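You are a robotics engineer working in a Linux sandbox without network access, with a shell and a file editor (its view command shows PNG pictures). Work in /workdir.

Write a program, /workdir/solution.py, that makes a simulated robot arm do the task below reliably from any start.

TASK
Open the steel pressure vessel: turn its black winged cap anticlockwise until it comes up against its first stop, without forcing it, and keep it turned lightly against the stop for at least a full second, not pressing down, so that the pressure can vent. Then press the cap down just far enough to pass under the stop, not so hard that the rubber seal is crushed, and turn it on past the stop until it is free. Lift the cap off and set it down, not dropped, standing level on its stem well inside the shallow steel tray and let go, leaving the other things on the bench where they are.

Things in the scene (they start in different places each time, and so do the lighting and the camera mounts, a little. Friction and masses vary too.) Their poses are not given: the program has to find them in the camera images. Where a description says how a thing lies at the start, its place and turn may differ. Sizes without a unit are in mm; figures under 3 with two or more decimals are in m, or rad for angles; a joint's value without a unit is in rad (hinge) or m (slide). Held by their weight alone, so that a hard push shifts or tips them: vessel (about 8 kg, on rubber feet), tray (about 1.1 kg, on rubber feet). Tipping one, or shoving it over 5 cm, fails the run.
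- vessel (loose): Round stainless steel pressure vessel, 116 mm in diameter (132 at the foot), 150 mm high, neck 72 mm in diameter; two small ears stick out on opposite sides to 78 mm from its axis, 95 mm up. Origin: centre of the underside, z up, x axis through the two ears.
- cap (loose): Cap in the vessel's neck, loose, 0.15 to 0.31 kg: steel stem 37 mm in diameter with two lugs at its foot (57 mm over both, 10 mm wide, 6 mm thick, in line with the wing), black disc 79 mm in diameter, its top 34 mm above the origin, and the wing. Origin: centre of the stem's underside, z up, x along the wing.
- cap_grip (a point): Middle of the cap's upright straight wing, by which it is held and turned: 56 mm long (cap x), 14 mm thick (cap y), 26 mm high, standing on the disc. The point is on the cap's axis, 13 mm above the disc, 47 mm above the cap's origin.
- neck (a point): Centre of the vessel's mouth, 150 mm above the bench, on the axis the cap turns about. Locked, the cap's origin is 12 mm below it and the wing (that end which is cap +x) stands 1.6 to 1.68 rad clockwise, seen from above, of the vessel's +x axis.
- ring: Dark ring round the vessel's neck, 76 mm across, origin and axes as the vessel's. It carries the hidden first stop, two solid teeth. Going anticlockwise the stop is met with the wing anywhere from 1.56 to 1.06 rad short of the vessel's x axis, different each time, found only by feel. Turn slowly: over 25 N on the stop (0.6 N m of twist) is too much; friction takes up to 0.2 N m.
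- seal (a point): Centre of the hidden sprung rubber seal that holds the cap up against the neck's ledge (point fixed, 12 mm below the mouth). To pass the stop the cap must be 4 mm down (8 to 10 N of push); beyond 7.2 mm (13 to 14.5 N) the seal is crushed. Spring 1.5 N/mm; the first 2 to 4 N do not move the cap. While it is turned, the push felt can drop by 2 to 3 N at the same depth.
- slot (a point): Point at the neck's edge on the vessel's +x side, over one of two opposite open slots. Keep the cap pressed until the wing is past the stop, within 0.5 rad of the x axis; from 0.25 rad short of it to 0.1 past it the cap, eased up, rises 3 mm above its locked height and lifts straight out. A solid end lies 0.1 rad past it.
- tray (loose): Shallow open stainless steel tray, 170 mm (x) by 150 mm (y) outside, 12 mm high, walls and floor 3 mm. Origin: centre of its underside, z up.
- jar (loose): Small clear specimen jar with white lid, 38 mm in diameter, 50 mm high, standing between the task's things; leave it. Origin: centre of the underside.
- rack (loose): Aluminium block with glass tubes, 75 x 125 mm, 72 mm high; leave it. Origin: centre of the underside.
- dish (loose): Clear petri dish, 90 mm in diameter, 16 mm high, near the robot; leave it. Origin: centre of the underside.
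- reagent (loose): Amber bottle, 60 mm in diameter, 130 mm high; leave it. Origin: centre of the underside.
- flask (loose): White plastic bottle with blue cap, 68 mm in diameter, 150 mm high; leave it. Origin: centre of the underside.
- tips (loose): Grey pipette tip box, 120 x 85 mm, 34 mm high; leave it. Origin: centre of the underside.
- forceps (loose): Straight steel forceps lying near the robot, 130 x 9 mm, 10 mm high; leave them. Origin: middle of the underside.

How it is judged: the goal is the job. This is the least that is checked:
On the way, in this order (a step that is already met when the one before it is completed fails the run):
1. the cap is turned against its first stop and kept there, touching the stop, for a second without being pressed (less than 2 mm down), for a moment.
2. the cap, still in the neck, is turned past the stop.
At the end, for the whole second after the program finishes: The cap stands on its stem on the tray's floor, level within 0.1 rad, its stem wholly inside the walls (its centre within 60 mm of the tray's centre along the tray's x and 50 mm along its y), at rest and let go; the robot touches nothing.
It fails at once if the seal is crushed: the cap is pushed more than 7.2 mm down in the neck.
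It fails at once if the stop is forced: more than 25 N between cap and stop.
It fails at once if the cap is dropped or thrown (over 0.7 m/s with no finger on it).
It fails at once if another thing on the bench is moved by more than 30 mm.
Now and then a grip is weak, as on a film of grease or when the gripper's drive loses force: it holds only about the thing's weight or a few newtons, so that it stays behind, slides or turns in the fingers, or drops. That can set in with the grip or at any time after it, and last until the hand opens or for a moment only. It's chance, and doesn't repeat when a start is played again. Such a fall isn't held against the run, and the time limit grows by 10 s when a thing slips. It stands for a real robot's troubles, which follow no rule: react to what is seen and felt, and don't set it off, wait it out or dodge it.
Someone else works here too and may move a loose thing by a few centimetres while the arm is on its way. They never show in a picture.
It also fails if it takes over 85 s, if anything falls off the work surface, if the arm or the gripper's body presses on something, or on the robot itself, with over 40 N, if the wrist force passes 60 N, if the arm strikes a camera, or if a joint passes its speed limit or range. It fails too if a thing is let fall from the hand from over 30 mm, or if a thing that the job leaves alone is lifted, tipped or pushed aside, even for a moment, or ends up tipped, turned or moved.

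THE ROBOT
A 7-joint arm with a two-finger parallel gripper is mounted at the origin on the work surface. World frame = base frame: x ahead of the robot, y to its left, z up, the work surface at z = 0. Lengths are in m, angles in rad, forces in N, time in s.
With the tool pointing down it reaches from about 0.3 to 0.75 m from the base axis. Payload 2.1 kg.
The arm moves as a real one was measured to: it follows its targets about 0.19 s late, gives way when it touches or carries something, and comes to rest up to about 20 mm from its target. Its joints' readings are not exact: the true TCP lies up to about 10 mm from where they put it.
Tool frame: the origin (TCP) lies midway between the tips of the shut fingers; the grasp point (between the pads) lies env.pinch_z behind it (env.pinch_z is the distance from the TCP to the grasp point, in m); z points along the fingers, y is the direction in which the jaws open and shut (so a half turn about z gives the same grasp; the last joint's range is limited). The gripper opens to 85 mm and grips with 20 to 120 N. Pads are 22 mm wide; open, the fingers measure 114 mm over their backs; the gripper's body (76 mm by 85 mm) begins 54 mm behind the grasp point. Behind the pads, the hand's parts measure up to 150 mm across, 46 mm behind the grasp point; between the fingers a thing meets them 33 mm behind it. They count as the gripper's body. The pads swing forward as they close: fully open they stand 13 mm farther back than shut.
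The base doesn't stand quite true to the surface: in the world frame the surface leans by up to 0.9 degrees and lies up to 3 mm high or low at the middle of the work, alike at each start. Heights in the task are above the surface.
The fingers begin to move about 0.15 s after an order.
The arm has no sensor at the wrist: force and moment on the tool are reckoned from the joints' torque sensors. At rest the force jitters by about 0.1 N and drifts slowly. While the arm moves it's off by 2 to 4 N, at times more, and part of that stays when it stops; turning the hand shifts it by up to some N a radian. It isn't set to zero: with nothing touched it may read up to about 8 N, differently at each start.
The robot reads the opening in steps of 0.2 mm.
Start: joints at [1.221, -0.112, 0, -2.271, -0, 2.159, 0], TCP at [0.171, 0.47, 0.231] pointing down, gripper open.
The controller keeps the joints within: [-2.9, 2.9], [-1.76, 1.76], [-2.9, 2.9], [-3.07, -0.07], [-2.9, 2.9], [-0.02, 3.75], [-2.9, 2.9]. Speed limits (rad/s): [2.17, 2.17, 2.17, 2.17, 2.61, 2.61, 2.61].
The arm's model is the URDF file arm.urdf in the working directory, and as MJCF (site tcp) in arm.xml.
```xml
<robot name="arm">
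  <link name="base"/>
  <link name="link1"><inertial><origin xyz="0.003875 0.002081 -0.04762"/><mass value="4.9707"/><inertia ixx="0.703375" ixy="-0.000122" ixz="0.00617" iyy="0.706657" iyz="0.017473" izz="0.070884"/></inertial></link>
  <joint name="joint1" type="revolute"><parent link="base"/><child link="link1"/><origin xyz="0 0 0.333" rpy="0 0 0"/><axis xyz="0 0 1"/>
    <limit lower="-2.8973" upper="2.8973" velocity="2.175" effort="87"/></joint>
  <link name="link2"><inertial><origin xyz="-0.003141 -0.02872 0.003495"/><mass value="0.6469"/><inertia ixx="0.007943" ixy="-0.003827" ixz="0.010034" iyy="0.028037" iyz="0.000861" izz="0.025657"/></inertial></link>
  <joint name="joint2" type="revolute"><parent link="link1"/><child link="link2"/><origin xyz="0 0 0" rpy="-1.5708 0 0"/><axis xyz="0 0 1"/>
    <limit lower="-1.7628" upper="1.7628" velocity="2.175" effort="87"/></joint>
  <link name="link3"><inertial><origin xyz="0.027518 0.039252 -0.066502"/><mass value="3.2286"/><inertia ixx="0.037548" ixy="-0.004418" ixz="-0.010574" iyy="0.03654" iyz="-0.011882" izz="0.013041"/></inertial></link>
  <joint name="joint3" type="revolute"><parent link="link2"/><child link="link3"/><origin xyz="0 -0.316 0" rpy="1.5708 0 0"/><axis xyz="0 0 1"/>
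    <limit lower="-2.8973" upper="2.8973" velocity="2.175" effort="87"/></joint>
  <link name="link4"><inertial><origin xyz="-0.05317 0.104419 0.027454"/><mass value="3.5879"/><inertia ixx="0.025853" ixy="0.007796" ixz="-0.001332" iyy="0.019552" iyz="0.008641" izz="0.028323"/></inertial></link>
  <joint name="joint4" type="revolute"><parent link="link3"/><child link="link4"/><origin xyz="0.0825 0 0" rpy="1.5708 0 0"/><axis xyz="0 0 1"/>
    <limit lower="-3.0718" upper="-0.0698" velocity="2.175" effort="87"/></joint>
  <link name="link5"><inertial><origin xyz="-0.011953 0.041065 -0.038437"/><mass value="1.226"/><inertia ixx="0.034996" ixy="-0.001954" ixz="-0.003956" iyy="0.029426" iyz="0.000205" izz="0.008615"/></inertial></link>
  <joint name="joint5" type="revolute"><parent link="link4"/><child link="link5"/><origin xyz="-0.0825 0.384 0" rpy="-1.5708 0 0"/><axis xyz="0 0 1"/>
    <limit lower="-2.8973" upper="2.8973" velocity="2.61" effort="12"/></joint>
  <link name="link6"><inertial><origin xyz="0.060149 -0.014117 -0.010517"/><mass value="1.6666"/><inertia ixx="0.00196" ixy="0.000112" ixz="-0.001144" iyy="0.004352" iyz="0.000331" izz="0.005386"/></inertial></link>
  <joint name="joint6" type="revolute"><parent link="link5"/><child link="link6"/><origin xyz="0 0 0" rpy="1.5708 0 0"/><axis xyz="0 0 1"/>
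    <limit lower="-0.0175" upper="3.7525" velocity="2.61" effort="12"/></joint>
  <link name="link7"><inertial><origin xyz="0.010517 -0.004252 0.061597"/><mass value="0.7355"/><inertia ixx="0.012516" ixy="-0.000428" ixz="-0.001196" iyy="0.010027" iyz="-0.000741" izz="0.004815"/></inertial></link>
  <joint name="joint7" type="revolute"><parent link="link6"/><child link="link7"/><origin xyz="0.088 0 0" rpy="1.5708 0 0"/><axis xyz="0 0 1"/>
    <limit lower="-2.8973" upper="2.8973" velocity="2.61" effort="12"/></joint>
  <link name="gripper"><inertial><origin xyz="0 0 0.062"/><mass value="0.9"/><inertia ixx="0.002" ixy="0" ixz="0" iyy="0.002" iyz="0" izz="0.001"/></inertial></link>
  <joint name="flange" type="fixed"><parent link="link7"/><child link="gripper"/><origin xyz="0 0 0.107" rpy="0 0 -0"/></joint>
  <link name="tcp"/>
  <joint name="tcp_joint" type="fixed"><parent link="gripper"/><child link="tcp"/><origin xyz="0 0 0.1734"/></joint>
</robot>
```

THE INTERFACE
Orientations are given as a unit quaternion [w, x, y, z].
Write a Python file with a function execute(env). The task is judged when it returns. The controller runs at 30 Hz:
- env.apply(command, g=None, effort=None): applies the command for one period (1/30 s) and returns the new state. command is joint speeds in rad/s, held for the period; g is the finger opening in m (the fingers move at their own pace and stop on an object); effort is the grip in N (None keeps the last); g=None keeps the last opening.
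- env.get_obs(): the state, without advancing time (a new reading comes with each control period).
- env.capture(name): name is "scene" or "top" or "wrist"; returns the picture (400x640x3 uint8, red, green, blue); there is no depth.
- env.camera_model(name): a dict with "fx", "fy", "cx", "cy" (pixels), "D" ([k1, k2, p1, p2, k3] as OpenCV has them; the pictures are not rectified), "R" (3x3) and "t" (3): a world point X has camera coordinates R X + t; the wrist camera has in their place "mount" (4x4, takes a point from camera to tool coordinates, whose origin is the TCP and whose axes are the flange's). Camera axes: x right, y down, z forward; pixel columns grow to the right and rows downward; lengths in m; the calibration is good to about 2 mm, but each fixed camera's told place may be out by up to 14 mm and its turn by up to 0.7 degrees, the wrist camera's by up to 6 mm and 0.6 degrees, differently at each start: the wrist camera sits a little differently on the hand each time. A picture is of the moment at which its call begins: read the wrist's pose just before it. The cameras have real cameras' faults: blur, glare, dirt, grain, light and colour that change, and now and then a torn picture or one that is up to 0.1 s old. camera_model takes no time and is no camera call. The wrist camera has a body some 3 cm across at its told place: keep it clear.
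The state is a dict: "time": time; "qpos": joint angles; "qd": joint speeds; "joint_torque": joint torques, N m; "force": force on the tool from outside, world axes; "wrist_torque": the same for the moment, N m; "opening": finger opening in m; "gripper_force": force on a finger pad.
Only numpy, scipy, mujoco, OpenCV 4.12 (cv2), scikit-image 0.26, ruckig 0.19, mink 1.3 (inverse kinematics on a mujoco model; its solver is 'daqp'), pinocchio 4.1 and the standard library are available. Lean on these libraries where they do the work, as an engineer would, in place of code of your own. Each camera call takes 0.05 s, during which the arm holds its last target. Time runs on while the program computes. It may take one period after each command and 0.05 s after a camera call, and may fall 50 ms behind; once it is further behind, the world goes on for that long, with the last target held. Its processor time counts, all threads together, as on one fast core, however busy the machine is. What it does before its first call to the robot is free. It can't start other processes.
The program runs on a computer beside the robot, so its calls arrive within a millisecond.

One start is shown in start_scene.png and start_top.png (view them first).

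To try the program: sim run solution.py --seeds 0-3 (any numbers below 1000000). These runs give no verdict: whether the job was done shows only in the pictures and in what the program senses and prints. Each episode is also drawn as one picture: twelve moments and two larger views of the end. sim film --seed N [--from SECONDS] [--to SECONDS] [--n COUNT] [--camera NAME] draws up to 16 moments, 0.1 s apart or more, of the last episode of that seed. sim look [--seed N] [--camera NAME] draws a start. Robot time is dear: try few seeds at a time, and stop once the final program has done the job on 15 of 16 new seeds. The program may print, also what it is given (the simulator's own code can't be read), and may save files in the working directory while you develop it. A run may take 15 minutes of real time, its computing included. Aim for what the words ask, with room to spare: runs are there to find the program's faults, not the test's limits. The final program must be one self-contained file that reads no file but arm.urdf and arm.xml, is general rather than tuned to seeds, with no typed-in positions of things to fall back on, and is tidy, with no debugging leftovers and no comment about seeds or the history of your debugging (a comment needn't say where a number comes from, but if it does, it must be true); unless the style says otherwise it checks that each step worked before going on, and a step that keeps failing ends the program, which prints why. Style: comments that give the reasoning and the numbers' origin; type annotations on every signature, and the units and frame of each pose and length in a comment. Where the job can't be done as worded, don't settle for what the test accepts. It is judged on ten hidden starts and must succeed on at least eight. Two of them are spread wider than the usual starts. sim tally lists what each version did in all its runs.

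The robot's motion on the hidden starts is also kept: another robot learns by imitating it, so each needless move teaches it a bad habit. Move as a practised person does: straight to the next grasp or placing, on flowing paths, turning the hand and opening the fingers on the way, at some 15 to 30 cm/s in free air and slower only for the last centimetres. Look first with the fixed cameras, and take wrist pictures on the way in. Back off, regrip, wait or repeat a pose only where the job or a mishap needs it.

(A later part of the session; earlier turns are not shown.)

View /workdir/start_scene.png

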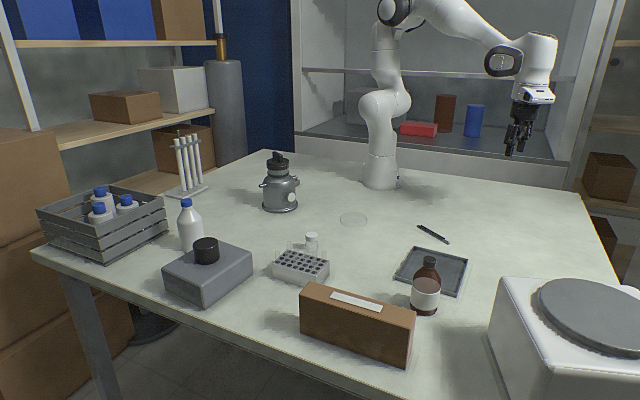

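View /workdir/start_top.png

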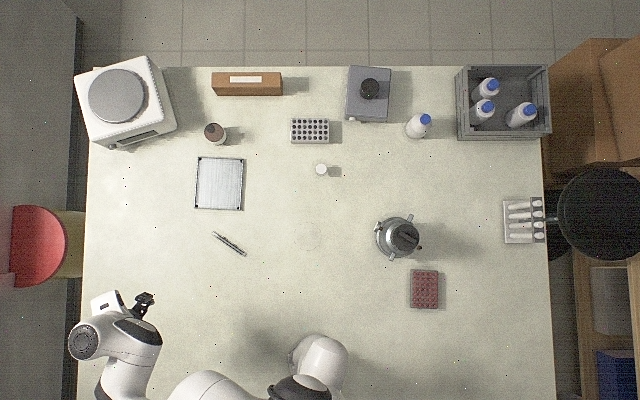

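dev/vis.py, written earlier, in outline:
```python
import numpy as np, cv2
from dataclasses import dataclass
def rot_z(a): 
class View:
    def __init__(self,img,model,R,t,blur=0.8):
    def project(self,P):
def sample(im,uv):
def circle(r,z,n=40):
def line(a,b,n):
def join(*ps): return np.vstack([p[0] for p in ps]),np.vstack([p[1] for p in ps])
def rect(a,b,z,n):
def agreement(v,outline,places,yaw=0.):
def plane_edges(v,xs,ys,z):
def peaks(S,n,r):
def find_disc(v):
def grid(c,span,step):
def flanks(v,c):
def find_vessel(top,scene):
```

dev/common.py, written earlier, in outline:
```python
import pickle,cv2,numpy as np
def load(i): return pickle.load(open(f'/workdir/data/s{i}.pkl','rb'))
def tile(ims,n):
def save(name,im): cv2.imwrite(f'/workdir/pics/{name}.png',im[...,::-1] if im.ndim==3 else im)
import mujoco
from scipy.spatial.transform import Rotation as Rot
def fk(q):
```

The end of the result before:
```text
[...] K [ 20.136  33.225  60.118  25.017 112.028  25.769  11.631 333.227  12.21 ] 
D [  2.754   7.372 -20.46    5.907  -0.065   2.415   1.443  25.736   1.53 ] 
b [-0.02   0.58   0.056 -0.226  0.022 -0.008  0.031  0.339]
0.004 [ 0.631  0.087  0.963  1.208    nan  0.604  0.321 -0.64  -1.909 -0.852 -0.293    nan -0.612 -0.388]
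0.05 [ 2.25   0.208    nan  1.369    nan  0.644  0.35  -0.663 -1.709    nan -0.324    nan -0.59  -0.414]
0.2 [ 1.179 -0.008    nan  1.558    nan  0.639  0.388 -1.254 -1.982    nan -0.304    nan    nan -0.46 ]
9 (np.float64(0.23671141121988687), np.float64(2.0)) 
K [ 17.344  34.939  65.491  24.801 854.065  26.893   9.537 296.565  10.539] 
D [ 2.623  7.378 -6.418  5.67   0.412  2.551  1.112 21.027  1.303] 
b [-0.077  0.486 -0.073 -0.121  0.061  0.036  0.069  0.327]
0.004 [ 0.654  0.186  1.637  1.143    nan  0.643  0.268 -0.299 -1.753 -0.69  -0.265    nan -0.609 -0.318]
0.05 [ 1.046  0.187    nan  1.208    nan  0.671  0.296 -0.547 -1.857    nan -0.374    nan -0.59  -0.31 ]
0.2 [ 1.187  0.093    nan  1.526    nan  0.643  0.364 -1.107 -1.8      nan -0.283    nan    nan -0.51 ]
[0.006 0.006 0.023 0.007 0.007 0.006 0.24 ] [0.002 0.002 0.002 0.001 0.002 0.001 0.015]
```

```bash
cd /workdir; cat > dev/vis2.py <<'E'
import numpy as np, cv2
from scipy.optimize import least_squares
from scipy.spatial.transform import Rotation
from vis import rot_z,circle,line,join,rect,sample
from common import *
class View:
    def __init__(s,img,m,T):
        s.K=np.array([[m['fx'],0,m['cx']],[0,m['fy'],m['cy']],[0,0,1]]); s.T=T; s.eye=T[:3,3]
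        s.rgb=cv2.undistort(img,s.K,m['D'])
        s.grey=cv2.GaussianBlur(cv2.cvtColor(s.rgb,cv2.COLOR_RGB2GRAY).astype(np.float32),(0,0),.8)
    def project(s,P):
        c=(P-s.eye)@s.T[:3,:3]@s.K.T; return c[...,:2]/c[...,2:]
def fit(v,shape,x0,sig,reaches,pol=0):
    x=np.array(x0,float)
    for reach in reaches:
        P,Tn=shape(x); uv=v.project(P); d=v.project(P+1e-4*Tn)-uv; d/=np.linalg.norm(d,axis=1)[:,None]; n=np.c_[-d[:,1],d[:,0]]
        k=np.arange(-reach-.5,reach+.6,.25)
        pr=np.mean([sample(v.grey,(uv+a*d)[:,None]+k[:,None]*n[:,None]) for a in(-1.5,0,1.5)],0)
        g=pr[:,4:]-pr[:,:-4]; g=g*pol if np.any(pol) else np.abs(g); i=g.argmax(1); tgt=uv+k[2:-2][i,None]*n
        r=least_squares(lambda y:np.r_[((v.project(shape(y)[0])-tgt)*n).sum(1),(y-x0)/sig],x,loss='soft_l1',f_scale=.5,x_scale=sig,max_nfev=15); x=r.x
    return x,r.fun[:len(P)],tgt
def show(v,sets,c,half,f=3):
    x,y=int(c[0])-half,int(c[1])-half
    im=cv2.warpAffine((255*(v.rgb/v.rgb.max())**.6).astype(np.uint8),np.array([[f,0,-x*f],[0,f,-y*f]],float),(2*half*f,)*2,flags=cv2.INTER_CUBIC)
    for uv,col in zip(sets,COL):
        for p in uv: cv2.circle(im,(int(round((p[0]-x)*f)),int(round((p[1]-y)*f))),1,col,-1)
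    return im
def fingers(w=.0426,z=-.013,h=.011):
    return join(line((-h,w+.006,z),(-h,w+.002,z),5),line((-h+.003,w,z),(h-.003,w,z),12),line((h,w,z-.004),(h,w,z-.03),14),
      line((-h,-w-.002,z),(-h,-w-.006,z),5),line((h-.003,-w,z),(-h+.003,-w,z),12),line((h,-w,z-.03),(h,-w,z-.004),14))
def calib(img,m):
    from vis import agreement
    v=View(img,m,m['mount']); P,Tn=fingers()
    g=np.log(cv2.GaussianBlur(v.grey,(0,0),2)+10); v.edges=cv2.merge([cv2.Sobel(g,-1,1,0),cv2.Sobel(g,-1,0,1)])
    k=np.arange(-.009,.0091,.001); G=np.array(np.meshgrid(k,k,k[::2])).reshape(3,-1).T
    sc=agreement(v,(P,Tn),G).mean(1); i=np.abs(sc).argmax()
    x,r,t=fit(v,lambda x:(P@Rotation.from_rotvec(x[3:]).as_matrix().T+x[:3],Tn),np.r_[G[i],0,0,0],np.array([.01]*3+[.012]*3),(4,2),np.sign(sc[i]))
    C=np.eye(4);C[:3,:3]=Rotation.from_rotvec(x[3:]).as_matrix();C[:3,3]=x[:3]
    return np.linalg.inv(C)@m['mount'],x,r,sc[i]
def tool(o):
    p,R,_=fk(o['qpos']); T=np.eye(4);T[:3,:3]=R;T[:3,3]=p; return T
if __name__=='__main__':
    np.set_printoptions(precision=2,suppress=True,linewidth=200); X=[];Rr=[]
    for i in range(16):
        d=load(i); M,x,r,s=calib(d['wrist'][0],d['wrist_m']); print(i,x*1e3,r.std().round(2),s.round(1)); X.append(x);Rr.append(r)
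    print(np.mean(X,0)*1e3,np.mean(Rr,0))
    o=[]
    for i in (2,3,9):
        d=pickle.load(open(f'data/e{i}.pkl','rb')); m=d['m']['wrist']; M=calib(d['pics'][0][3],m)[0]
        c={3:(.536,-.281,.172),2:(.501,.276,.172),9:(.534,-.122,.172)}[i]
        for k in (8,9,10,11,12,13,19):
            _,_,ob,img=d['pics'][k]; v=View(img,m,tool(ob)@M); P,Tn=circle(.0395,0,72)
            e=v.eye-c; e[2]=0; keep=P@e/np.linalg.norm(e)<.02
            c,r,t=fit(v,lambda x:(P[keep]+x,Tn[keep]),c,np.ones(3)*.1,(30,20,10,4,2),1); print(i,k,c*1e3,np.median(abs(r)).round(2))
            if k in(13,19): o.append(show(v,[v.project(P+c),v.project(P+c-[0,0,.01]),v.project(circle(.066,-.165,60)[0]+c)],v.project(c-[0,0,.04]),125,2 if 0 else 3)[30:690,45:705])
    save('a',tile(o[::2]+o[1::2],3))
E
cd /workdir; PYTHONPATH=dev python3 dev/vis2.py
```

View /workdir/pics/a.png

```text
Traceback (most recent call last):
  File "/workdir/dev/vis2.py", line 1, in <module>
    import numpy as np, cv2
ModuleNotFoundError: No module named 'cv2'
```

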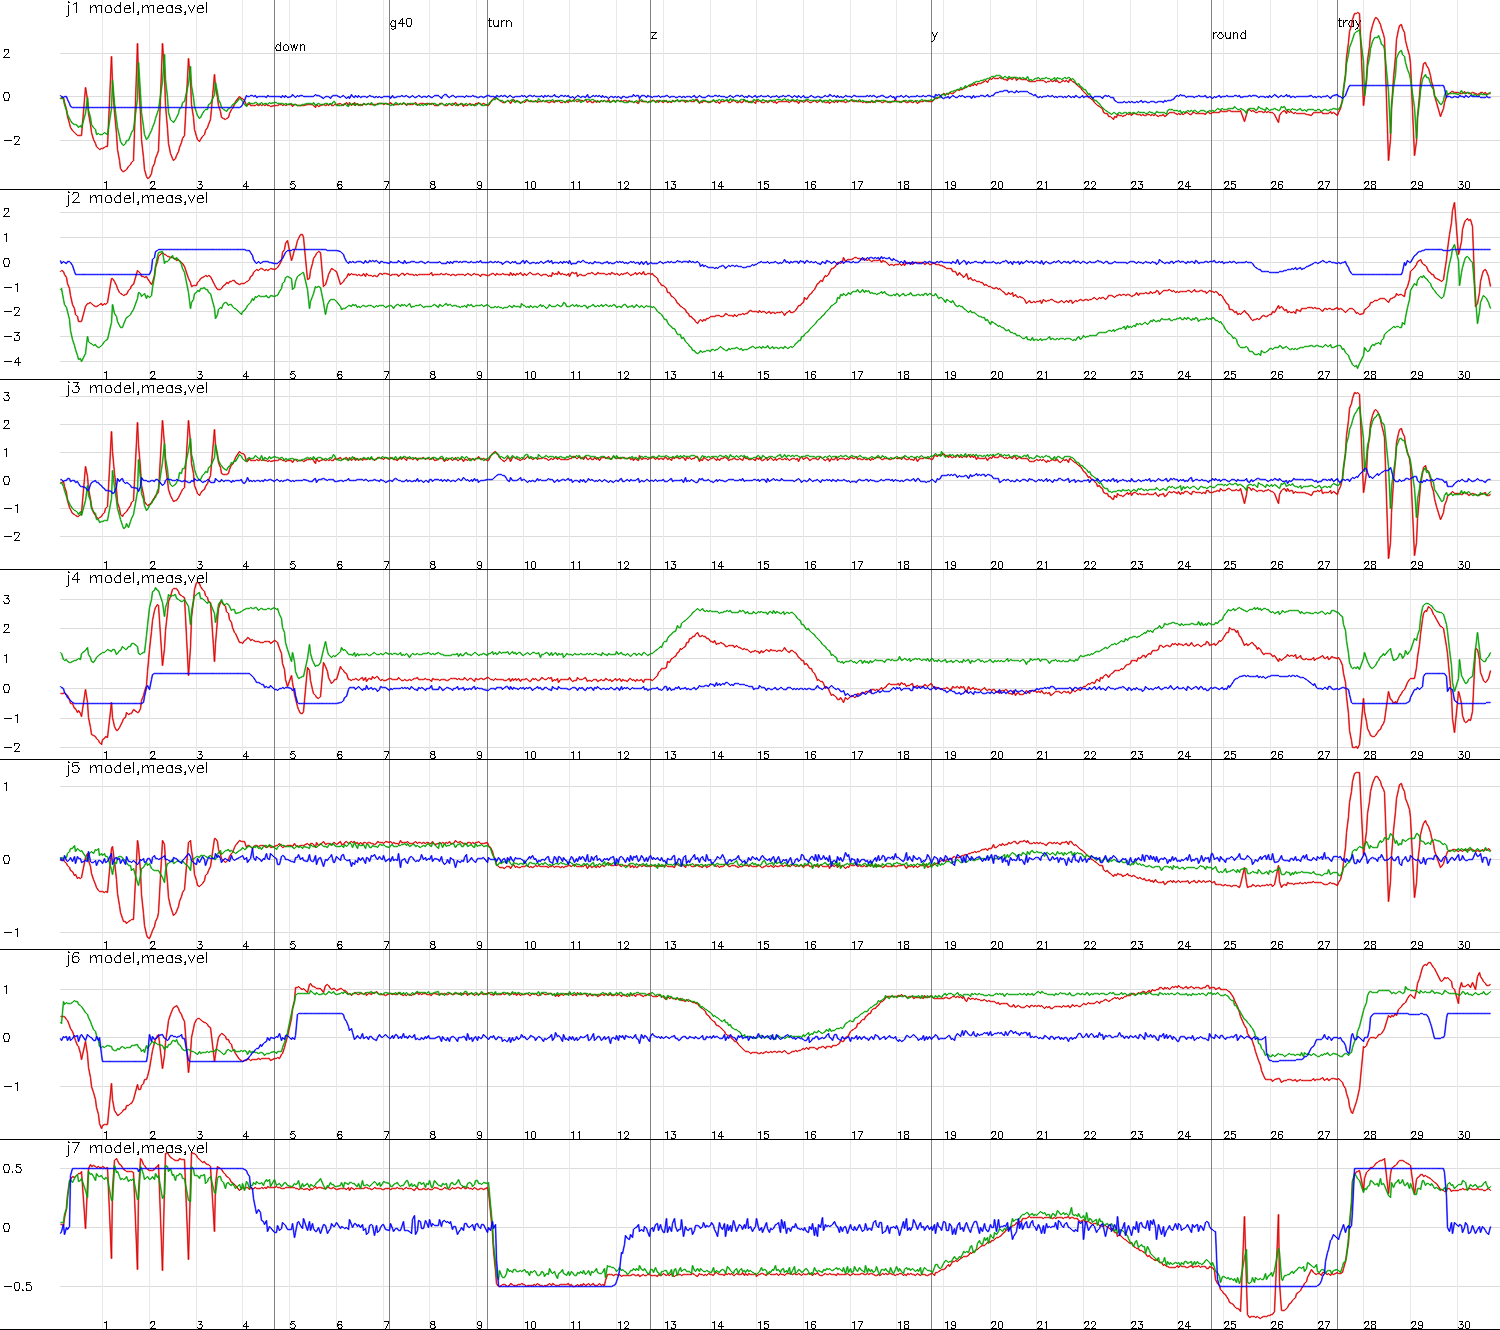

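```bash
cd /workdir; python3 dev/vis2.py
```

View /workdir/pics/a.png

```text
0 [  3.28  -1.53  -2.34 -15.33   6.63  15.29] 0.73 -1.4
1 [ 5.36  4.45 -1.49 -8.39 92.55  3.2 ] 0.82 -1.1
2 [ 7.26 -0.48 -0.02  8.88 79.63  4.44] 0.91 -1.1
3 [ 2.16  0.21 -3.28 -5.53 80.49  2.19] 0.85 -1.9
4 [ -2.53   0.45   4.34  16.05 -25.81 -23.81] 0.61 -1.7
5 [-4.   -1.05  2.07  9.7  12.81 -2.66] 0.68 -2.0
6 [ 2.51 -1.43 -5.09  5.14 63.6  -2.27] 0.9 -1.4
7 [ 2.77  2.05 -2.02 -3.41 79.68  1.57] 0.82 -1.8
8 [ -0.46   2.41  -1.27   3.   -37.28   7.47] 0.77 -2.0
9 [ 2.08 -2.01 -2.15  8.61 51.12  1.37] 0.88 -1.3
10 [  4.47   4.11   2.61 -41.1   36.23  36.8 ] 0.75 -2.4
11 [  4.03  -1.31   1.54  26.47  -7.09 -17.27] 0.66 -1.8
12 [ 0.17  0.86 -4.35  1.15 60.22  3.11] 0.83 -1.9
13 [ -0.6   -2.61  -2.93  13.25 -11.95  -6.39] 0.47 -1.8
14 [ 4.71 -1.   -1.75 -1.5  63.88  1.43] 0.81 -1.9
15 [ 1.21  5.81 -4.52  0.39 65.97  3.6 ] 0.85 -2.0
[ 2.03  0.56 -1.29  1.09 38.17  1.75] [-0.29 -0.62 -0.21 -0.49 -0.52 -0.29 -0.03 -0.01  0.11  0.19  0.19  0.29  0.39  0.39  0.43  0.42  0.01 -1.22 -1.09 -1.   -0.94 -0.82 -0.69 -0.55 -0.45 -0.3  -0.16 -0.02  0.09  0.19  0.41 -0.18 -0.25
 -0.35 -0.22  0.03 -0.07  0.1   0.26  0.27  0.32  0.23  0.23  0.16  0.17  0.19  0.1  -0.12 -0.1   0.34  0.3   0.72 -0.05 -0.34 -0.43 -0.59 -0.71 -0.78 -0.8  -0.84 -0.87 -0.97]
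2 8 [505.12 276.11 166.8 ] 0.25
2 9 [504.98 276.07 166.83] 0.25
2 10 [503.66 274.93 167.01] 0.32
2 11 [501.3  272.96 166.96] 0.37
2 12 [499.43 271.53 167.24] 0.3
2 13 [499.08 271.27 167.4 ] 0.49
2 19 [488.29 268.08 168.44] 0.35
3 8 [ 532.91 -269.94  168.67] 0.24
3 9 [ 534.49 -260.49  194.98] 1.11
3 10 [ 534.17 -258.78  199.83] 1.18
3 11 [ 533.01 -271.99  169.62] 0.25
3 12 [ 533.13 -273.    169.85] 0.28
3 13 [ 533.09 -273.38  169.75] 0.26
3 19 [ 526.08 -280.58  169.66] 0.27
9 8 [ 521.42 -116.41  204.76] 1.17
9 9 [ 520.03 -132.66  168.65] 0.18
9 10 [ 520.16 -133.1   168.65] 0.23
9 11 [ 520.62 -133.55  169.13] 0.24
9 12 [ 520.83 -133.9   169.63] 0.23
9 13 [ 520.91 -134.09  169.71] 0.26
9 19 [ 517.29 -140.8   170.93] 0.24
```

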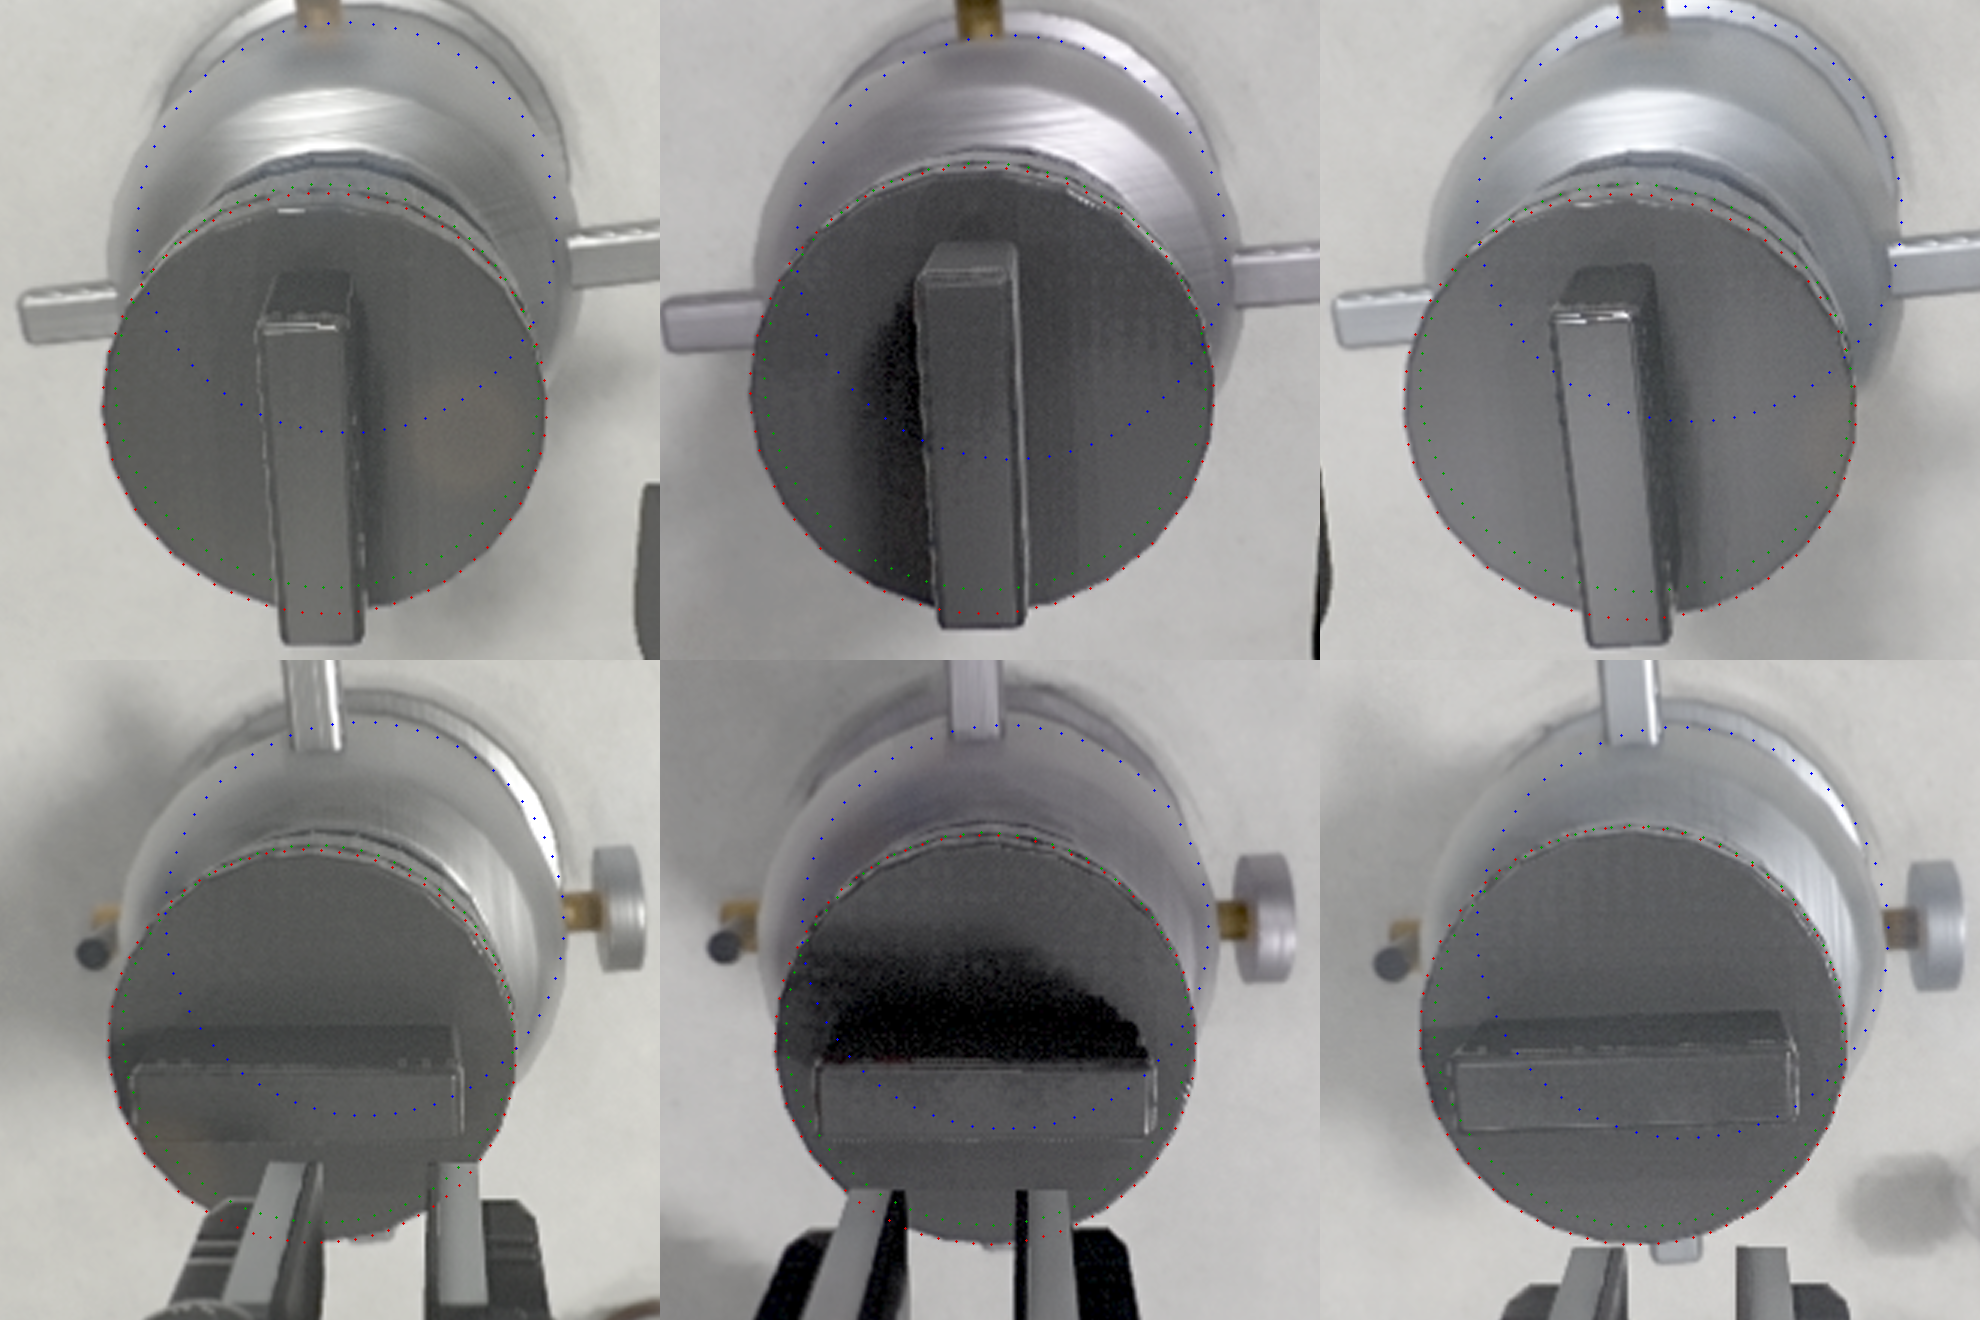

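```bash
cd /workdir; cat > dev/he.py <<'E'
from vis2 import *
import vis2
np.set_printoptions(precision=2,suppress=True,linewidth=200)
def fingers(w=.0426,z=-.013,h0=.0098,h1=.0098,h2=.011):
    h=.009
    return join(line((-h0,w+.006,z),(-h0,w+.002,z),5),line((-h+.002,w,z),(h-.002,w,z),12),line((h1,w,z-.004),(h2,w,z-.03),14),
      line((-h0,-w-.002,z),(-h0,-w-.006,z),5),line((h-.002,-w,z),(-h+.002,-w,z),12),line((h2,-w,z-.03),(h1,-w,z-.004),14))
def calib(img,m,F):
    from vis import agreement
    v=View(img,m,m['mount']); P,Tn=F
    g=np.log(cv2.GaussianBlur(v.grey,(0,0),2)+10); v.edges=cv2.merge([cv2.Sobel(g,-1,1,0),cv2.Sobel(g,-1,0,1)])
    k=np.arange(-.009,.0091,.001); G=np.array(np.meshgrid(k,k,k[::2])).reshape(3,-1).T
    sc=agreement(v,(P,Tn),G).mean(1); i=np.abs(sc).argmax()
    x,r,t=fit(v,lambda x:(P@rot_z(x[3]).T+x[:3],Tn),np.r_[G[i],0],np.array([.01]*3+[.005]),(5,3),-1)
    C=np.eye(4);C[:3,:3]=rot_z(x[3]);C[:3,3]=x[:3]
    return np.linalg.inv(C)@m['mount'],x,r,v
if __name__=='__main__':
  for kw in (dict(h0=.011,h1=.011),dict(),dict(h0=.0098,h1=.0108)):
    F=fingers(**kw); X=[];Rr=[];o=[]
    for i in range(16):
        d=load(i); M,x,r,v=calib(d['wrist'][0],d['wrist_m'],F); X.append(x);Rr.append(r)
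        if i in(0,4,13):
            v=View(d['wrist'][0],d['wrist_m'],M); o+=[show(v,[v.project(F[0])],v.project(np.array([0,s*.044,-.028])),55,5) for s in(1,-1)]
    print(kw,np.mean(X,0)*1e3,np.std(X,0)*1e3,'\n',np.mean(Rr,0),np.std(Rr,0).mean())
  print(np.array(X)*1e3)
  save('a',tile(o[::2]+o[1::2],3))
E
python3 dev/he.py
```

View /workdir/pics/a.png

```text
{'h0': 0.011, 'h1': 0.011} [ 1.05  0.57 -1.27  6.41] [2.29 2.43 2.57 4.29] 
 [-2.51 -2.49 -2.48 -2.45 -2.44  0.25  0.16  0.27  0.32  0.28  0.31  0.33  0.35  0.36  0.4   0.39  0.34 -0.39 -0.33 -0.38 -0.39 -0.39 -0.41 -0.38 -0.39 -0.35 -0.35 -0.38 -0.38 -0.4  -0.35 -1.18 -0.73
 -0.82 -0.65 -0.42 -0.15  0.01  0.1   0.11  0.24  0.13  0.18  0.22  0.26  0.3   0.34  0.32 -0.49  0.09  0.96  0.54 -0.79 -0.54 -1.03 -1.1  -1.08 -1.09 -1.09 -1.08 -1.06 -1.07] 0.6905402269099818
{} [ 1.33  0.58 -1.12  2.14] [2.4  2.45 2.55 4.55] 
 [-0.33 -0.33 -0.39 -0.39 -0.31  0.2   0.16  0.14  0.17  0.17  0.19  0.19  0.19  0.19  0.17  0.14  0.03  0.48  0.42  0.33  0.22  0.06 -0.06 -0.17 -0.34 -0.47 -0.59 -0.75 -0.94 -1.05 -1.2  -0.01 -0.1
 -0.1  -0.1  -0.06 -0.19 -0.   -0.02  0.02  0.14  0.06  0.05  0.05  0.12  0.19  0.2   0.14 -0.26 -0.07  1.16  1.26 -0.09 -0.26 -0.4  -0.37 -0.28 -0.18 -0.12  0.01  0.12  0.13] 0.3252284564661149
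{'h0': 0.0098, 'h1': 0.0108} [ 0.99  0.55 -1.32  4.28] [2.4  2.45 2.53 4.82] 
 [-1.22 -1.22 -1.26 -1.29 -1.21  0.26  0.28  0.28  0.34  0.3   0.33  0.39  0.3   0.33  0.38  0.32  0.21 -0.2  -0.2  -0.28 -0.34 -0.31 -0.32 -0.37 -0.37 -0.45 -0.42 -0.48 -0.46 -0.51 -0.53 -0.37 -0.54
 -0.47 -0.47 -0.4  -0.03  0.19  0.14  0.22  0.28  0.25  0.21  0.27  0.35  0.41  0.38  0.38 -0.1  -0.07  0.98  1.24 -0.29 -0.4  -0.64 -0.66 -0.69 -0.64 -0.66 -0.6  -0.58 -0.53] 0.3382012010272596
[[ 3.31 -1.46 -2.58 -1.37]
 [ 2.56  4.46 -1.4   0.56]
 [ 4.59 -0.49  0.28 11.91]
 [-0.21  0.25 -3.12  2.8 ]
 [-0.93  0.36  4.09 -0.85]
 [-4.18 -1.07  2.08  7.75]
 [ 0.21 -1.44 -4.89  0.21]
 [ 0.2   2.04 -1.89  0.12]
 [ 1.55  2.39 -1.77 13.73]
 [ 0.21 -2.   -1.98  5.79]
 [ 3.61  4.13  2.08 -0.48]
 [ 4.88 -1.36  1.48 11.75]
 [-1.86  0.88 -4.2   3.59]
 [ 0.22 -2.65 -3.21  7.93]
 [ 2.68 -0.99 -1.68  1.37]
 [-0.94  5.81 -4.39  3.7 ]]
```

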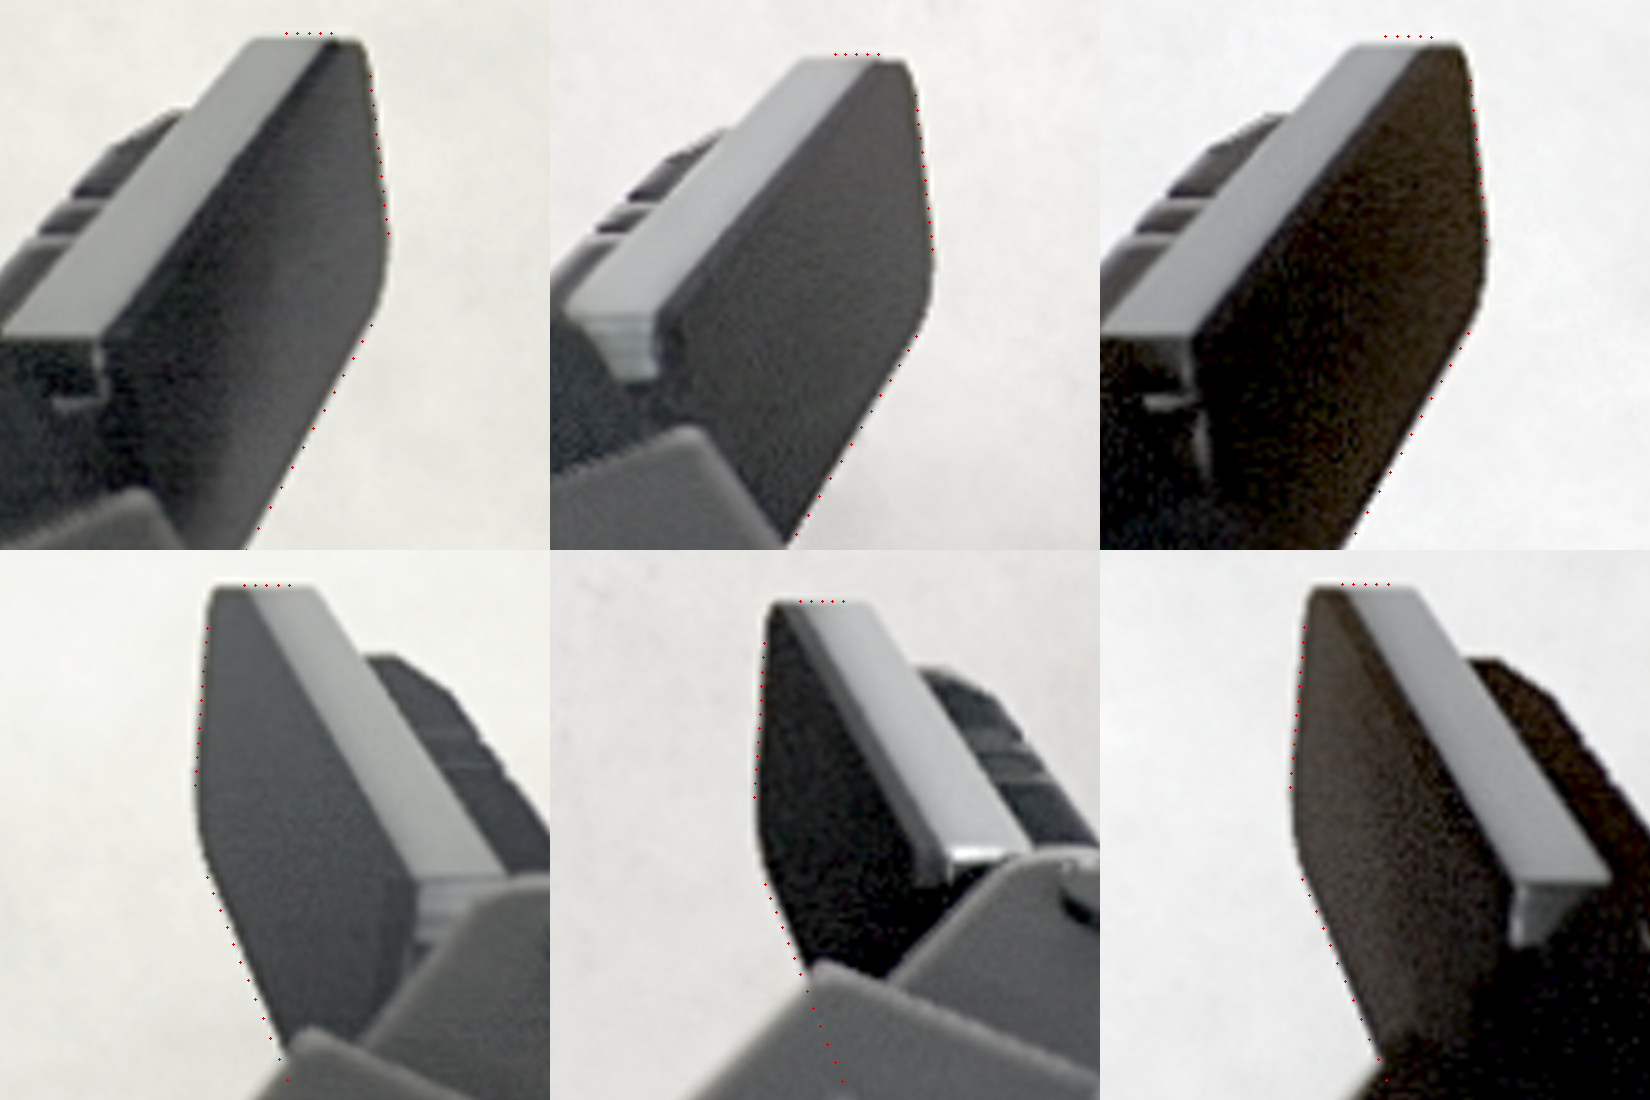

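```bash
cd /workdir; sed -i 's/z-.03)/z-.014)/g; s/,14)/,8)/g' dev/he.py; cat > dev/he2.py <<'E'
from he import *
for h0,h1 in((.0085,.0105),(.009,.0105),(.0085,.011),(.009,.0108)):
    F=fingers(h0=h0,h1=h1,h2=h1); R=[calib(load(i)['wrist'][0],load(i)['wrist_m'],F)[1:3] for i in range(16)]
    print(h0,h1,np.mean([r[0] for r in R],0)*1e3,np.mean([r[1] for r in R],0)[::3],np.abs([r[1] for r in R]).mean())
F=fingers(h0=.009,h1=.0108,h2=.0108);o=[]
for i in (2,3,9):
    d=pickle.load(open(f'data/e{i}.pkl','rb')); m=d['m']['wrist']; M=calib(d['pics'][0][3],m,F)[0]
    c={3:(.533,-.277,.170),2:(.497,.268,.168),9:(.521,-.136,.17)}[i]
    for k in (13,12,11,10,9,8,19,20):
        _,_,ob,img=d['pics'][k]; v=View(img,m,tool(ob)@M); P,Tn=circle(.0395,0,72)
        c,r,t=fit(v,lambda x:(P+x,Tn),c,np.ones(3)*.1,(10,6,4,2),-1); print(i,k,c*1e3,np.median(abs(r)).round(2))
        if k in(13,20):
            for z in (.095,.06):
                g=np.arange(-.1,.1,.0005); X,Y=np.meshgrid(g,g); yaw={3:.08,2:-.45,9:.26}[i]
                im=sample(v.rgb,v.project(np.dstack([X,Y,0*X+z-.172])@rot_z(yaw).T+c)); im[::20,::2]=(255,0,0); im[::2,::20]=(255,0,0);im[200]=im[:,200]=(0,255,0); o.append(im)
save('a',tile(o,4))
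E
python3 dev/he2.py
```

View /workdir/pics/a.png

```text
0.0085 0.0105 [ 0.48  0.59 -0.77 -0.4 ] [ 0.66  0.59 -0.21 -0.19 -0.24 -0.2   0.67  0.7   0.69  0.29 -0.25 -0.14 -0.29 -0.16  0.56  0.59  0.53] 0.39794247278111317
0.009 0.0105 [ 0.8   0.57 -0.9   0.46] [ 0.3   0.17 -0.12 -0.12 -0.12 -0.05  0.18  0.24  0.27  0.09 -0.2  -0.03 -0.14 -0.01  0.25  0.17  0.2 ] 0.18883622717750817
0.0085 0.011 [ 0.3   0.58 -0.91  0.51] [ 0.3   0.16 -0.06 -0.05 -0.08 -0.09  0.21  0.24  0.24  0.09 -0.2  -0.05 -0.09  0.    0.22  0.15  0.16] 0.188201121301978
0.009 0.0108 [ 0.68  0.57 -1.01  0.87] [ 0.05 -0.07  0.04 -0.01  0.01 -0.04 -0.03  0.    0.03 -0.05 -0.14  0.08 -0.05  0.14  0.03 -0.02 -0.03] 0.1407548003772024
2 13 [497.41 267.75 165.45] 1.12
2 12 [497.65 267.29 164.89] 1.2
2 11 [498.85 266.11 165.75] 0.89
2 10 [499.84 265.16 166.69] 0.69
2 9 [499.74 264.2  162.46] 0.78
2 8 [499.59 263.75 158.46] 0.77
2 19 [495.27 268.19 170.16] 1.0
2 20 [496.59 268.27 166.9 ] 1.57
3 13 [ 532.38 -277.88  168.29] 1.23
3 12 [ 532.98 -278.07  168.39] 1.25
3 11 [ 533.01 -279.09  167.1 ] 1.18
3 10 [ 538.08 -276.76  176.62] 1.48
3 9 [ 541.31 -272.86  194.82] 1.49
3 8 [ 541.66 -273.5   194.42] 1.71
3 19 [ 536.02 -273.09  204.6 ] 1.68
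3 20 [ 528.81 -271.91  220.3 ] 1.2
9 13 [ 522.27 -134.25  172.65] 1.04
9 12 [ 522.37 -133.85  173.22] 1.22
9 11 [ 522.61 -135.16  171.05] 1.05
9 10 [ 523.26 -136.36  171.19] 0.82
9 9 [ 523.04 -136.91  169.56] 0.9
9 8 [ 523.16 -137.11  170.31] 1.1
9 19 [ 518.59 -133.72  181.94] 1.19
9 20 [ 520.83 -132.09  179.13] 1.49
```

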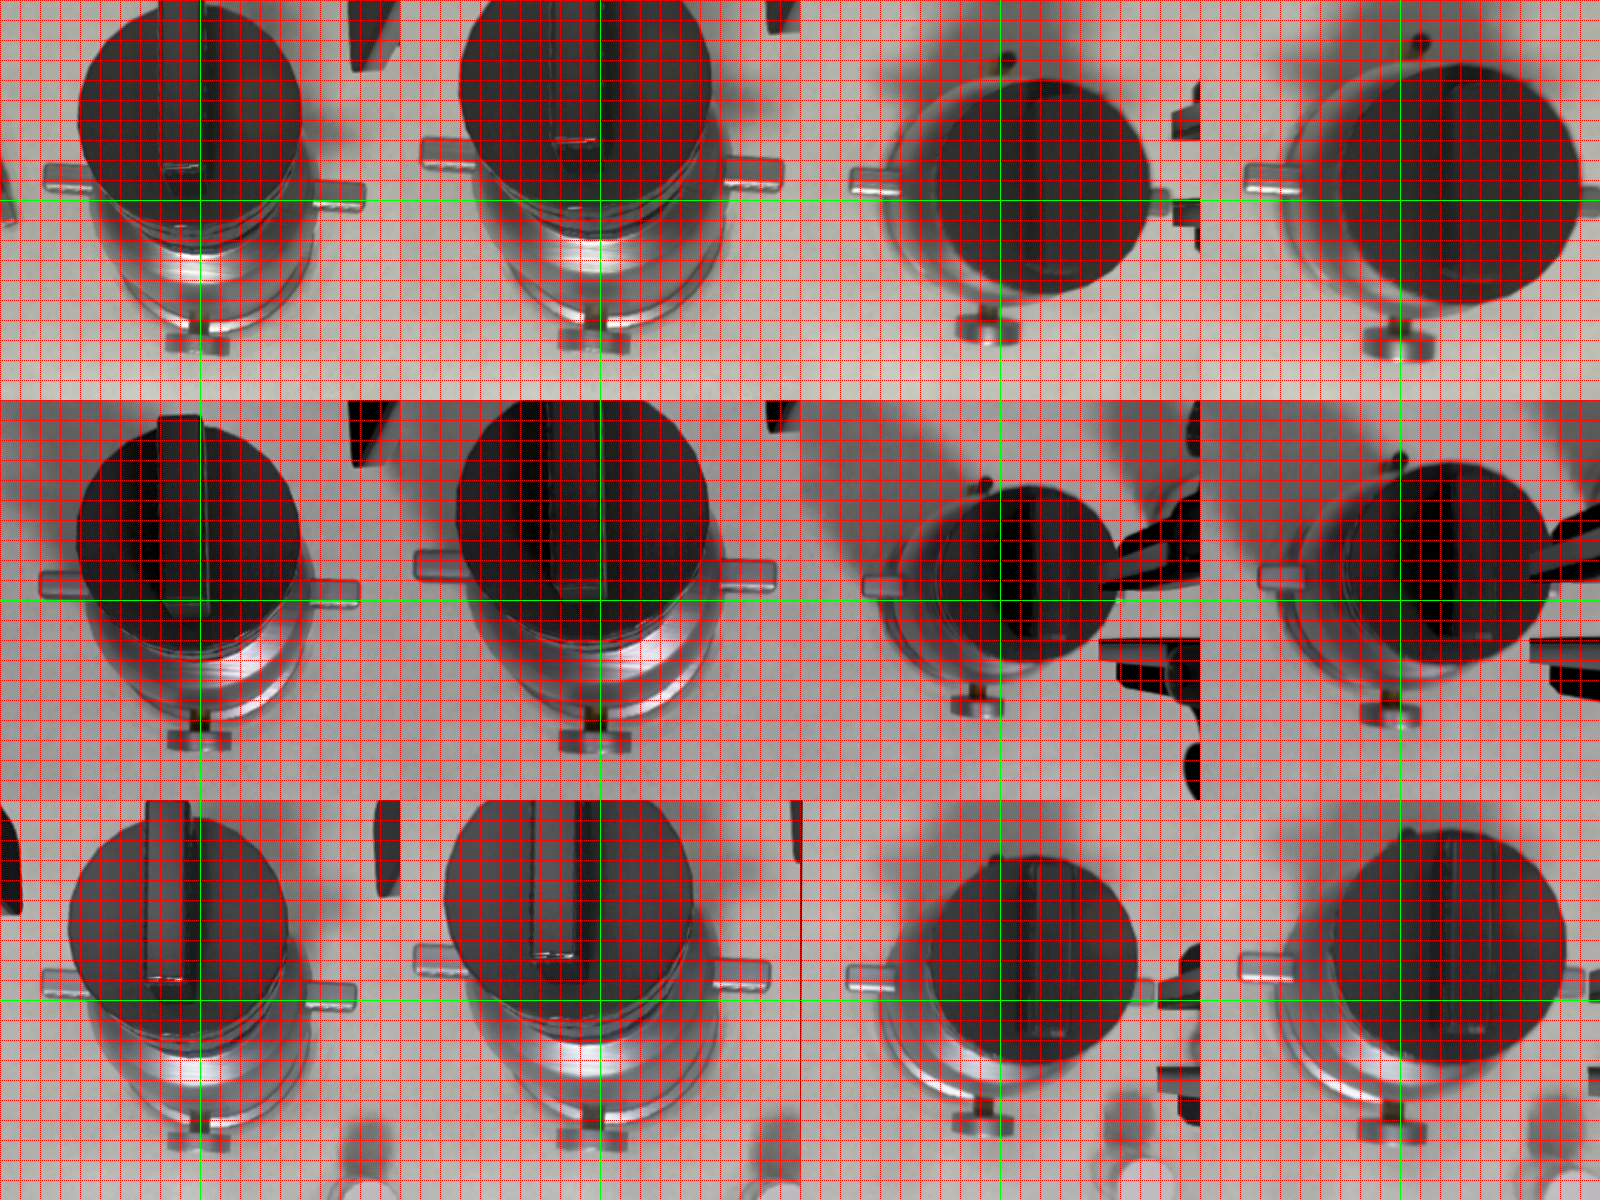

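```bash
cd /workdir; sed -i 's/(10,6,4,2),-1)/(10,6,4,2),1)/; s/for z in (.095,.06)/for z in (.104,.075)/; s/^for h0,h1 in.*/for h0,h1 in ():/' dev/he2.py; python3 dev/he2.py
```

View /workdir/pics/a.png

```text
2 13 [495.27 263.66 169.57] 0.32
2 12 [495.42 263.43 169.44] 0.31
2 11 [496.27 262.71 168.79] 0.27
2 10 [497.44 262.08 168.51] 0.23
2 9 [498.03 261.64 167.93] 0.23
2 8 [498.16 261.61 168.12] 0.24
2 19 [497.31 264.43 170.22] 0.37
2 20 [496.35 263.54 168.41] 0.26
3 13 [ 533.03 -280.4   170.85] 0.27
3 12 [ 532.98 -280.61  170.66] 0.32
3 11 [ 532.83 -281.65  170.35] 0.24
3 10 [ 532.77 -282.89  169.71] 0.19
3 9 [ 532.68 -283.59  169.43] 0.19
3 8 [ 532.7 -283.5  169.7] 0.21
3 19 [ 535.11 -280.17  169.97] 0.4
3 20 [ 536.39 -280.47  169.53] 0.35
9 13 [ 522.5  -138.41  171.28] 0.3
9 12 [ 522.55 -138.63  171.01] 0.25
9 11 [ 522.82 -139.48  170.45] 0.19
9 10 [ 523.08 -140.3   170.37] 0.26
9 9 [ 523.26 -140.69  170.24] 0.23
9 8 [ 523.35 -140.84  170.12] 0.19
9 19 [ 522.83 -138.59  170.58] 0.25
9 20 [ 523.95 -138.79  170.77] 0.25
```

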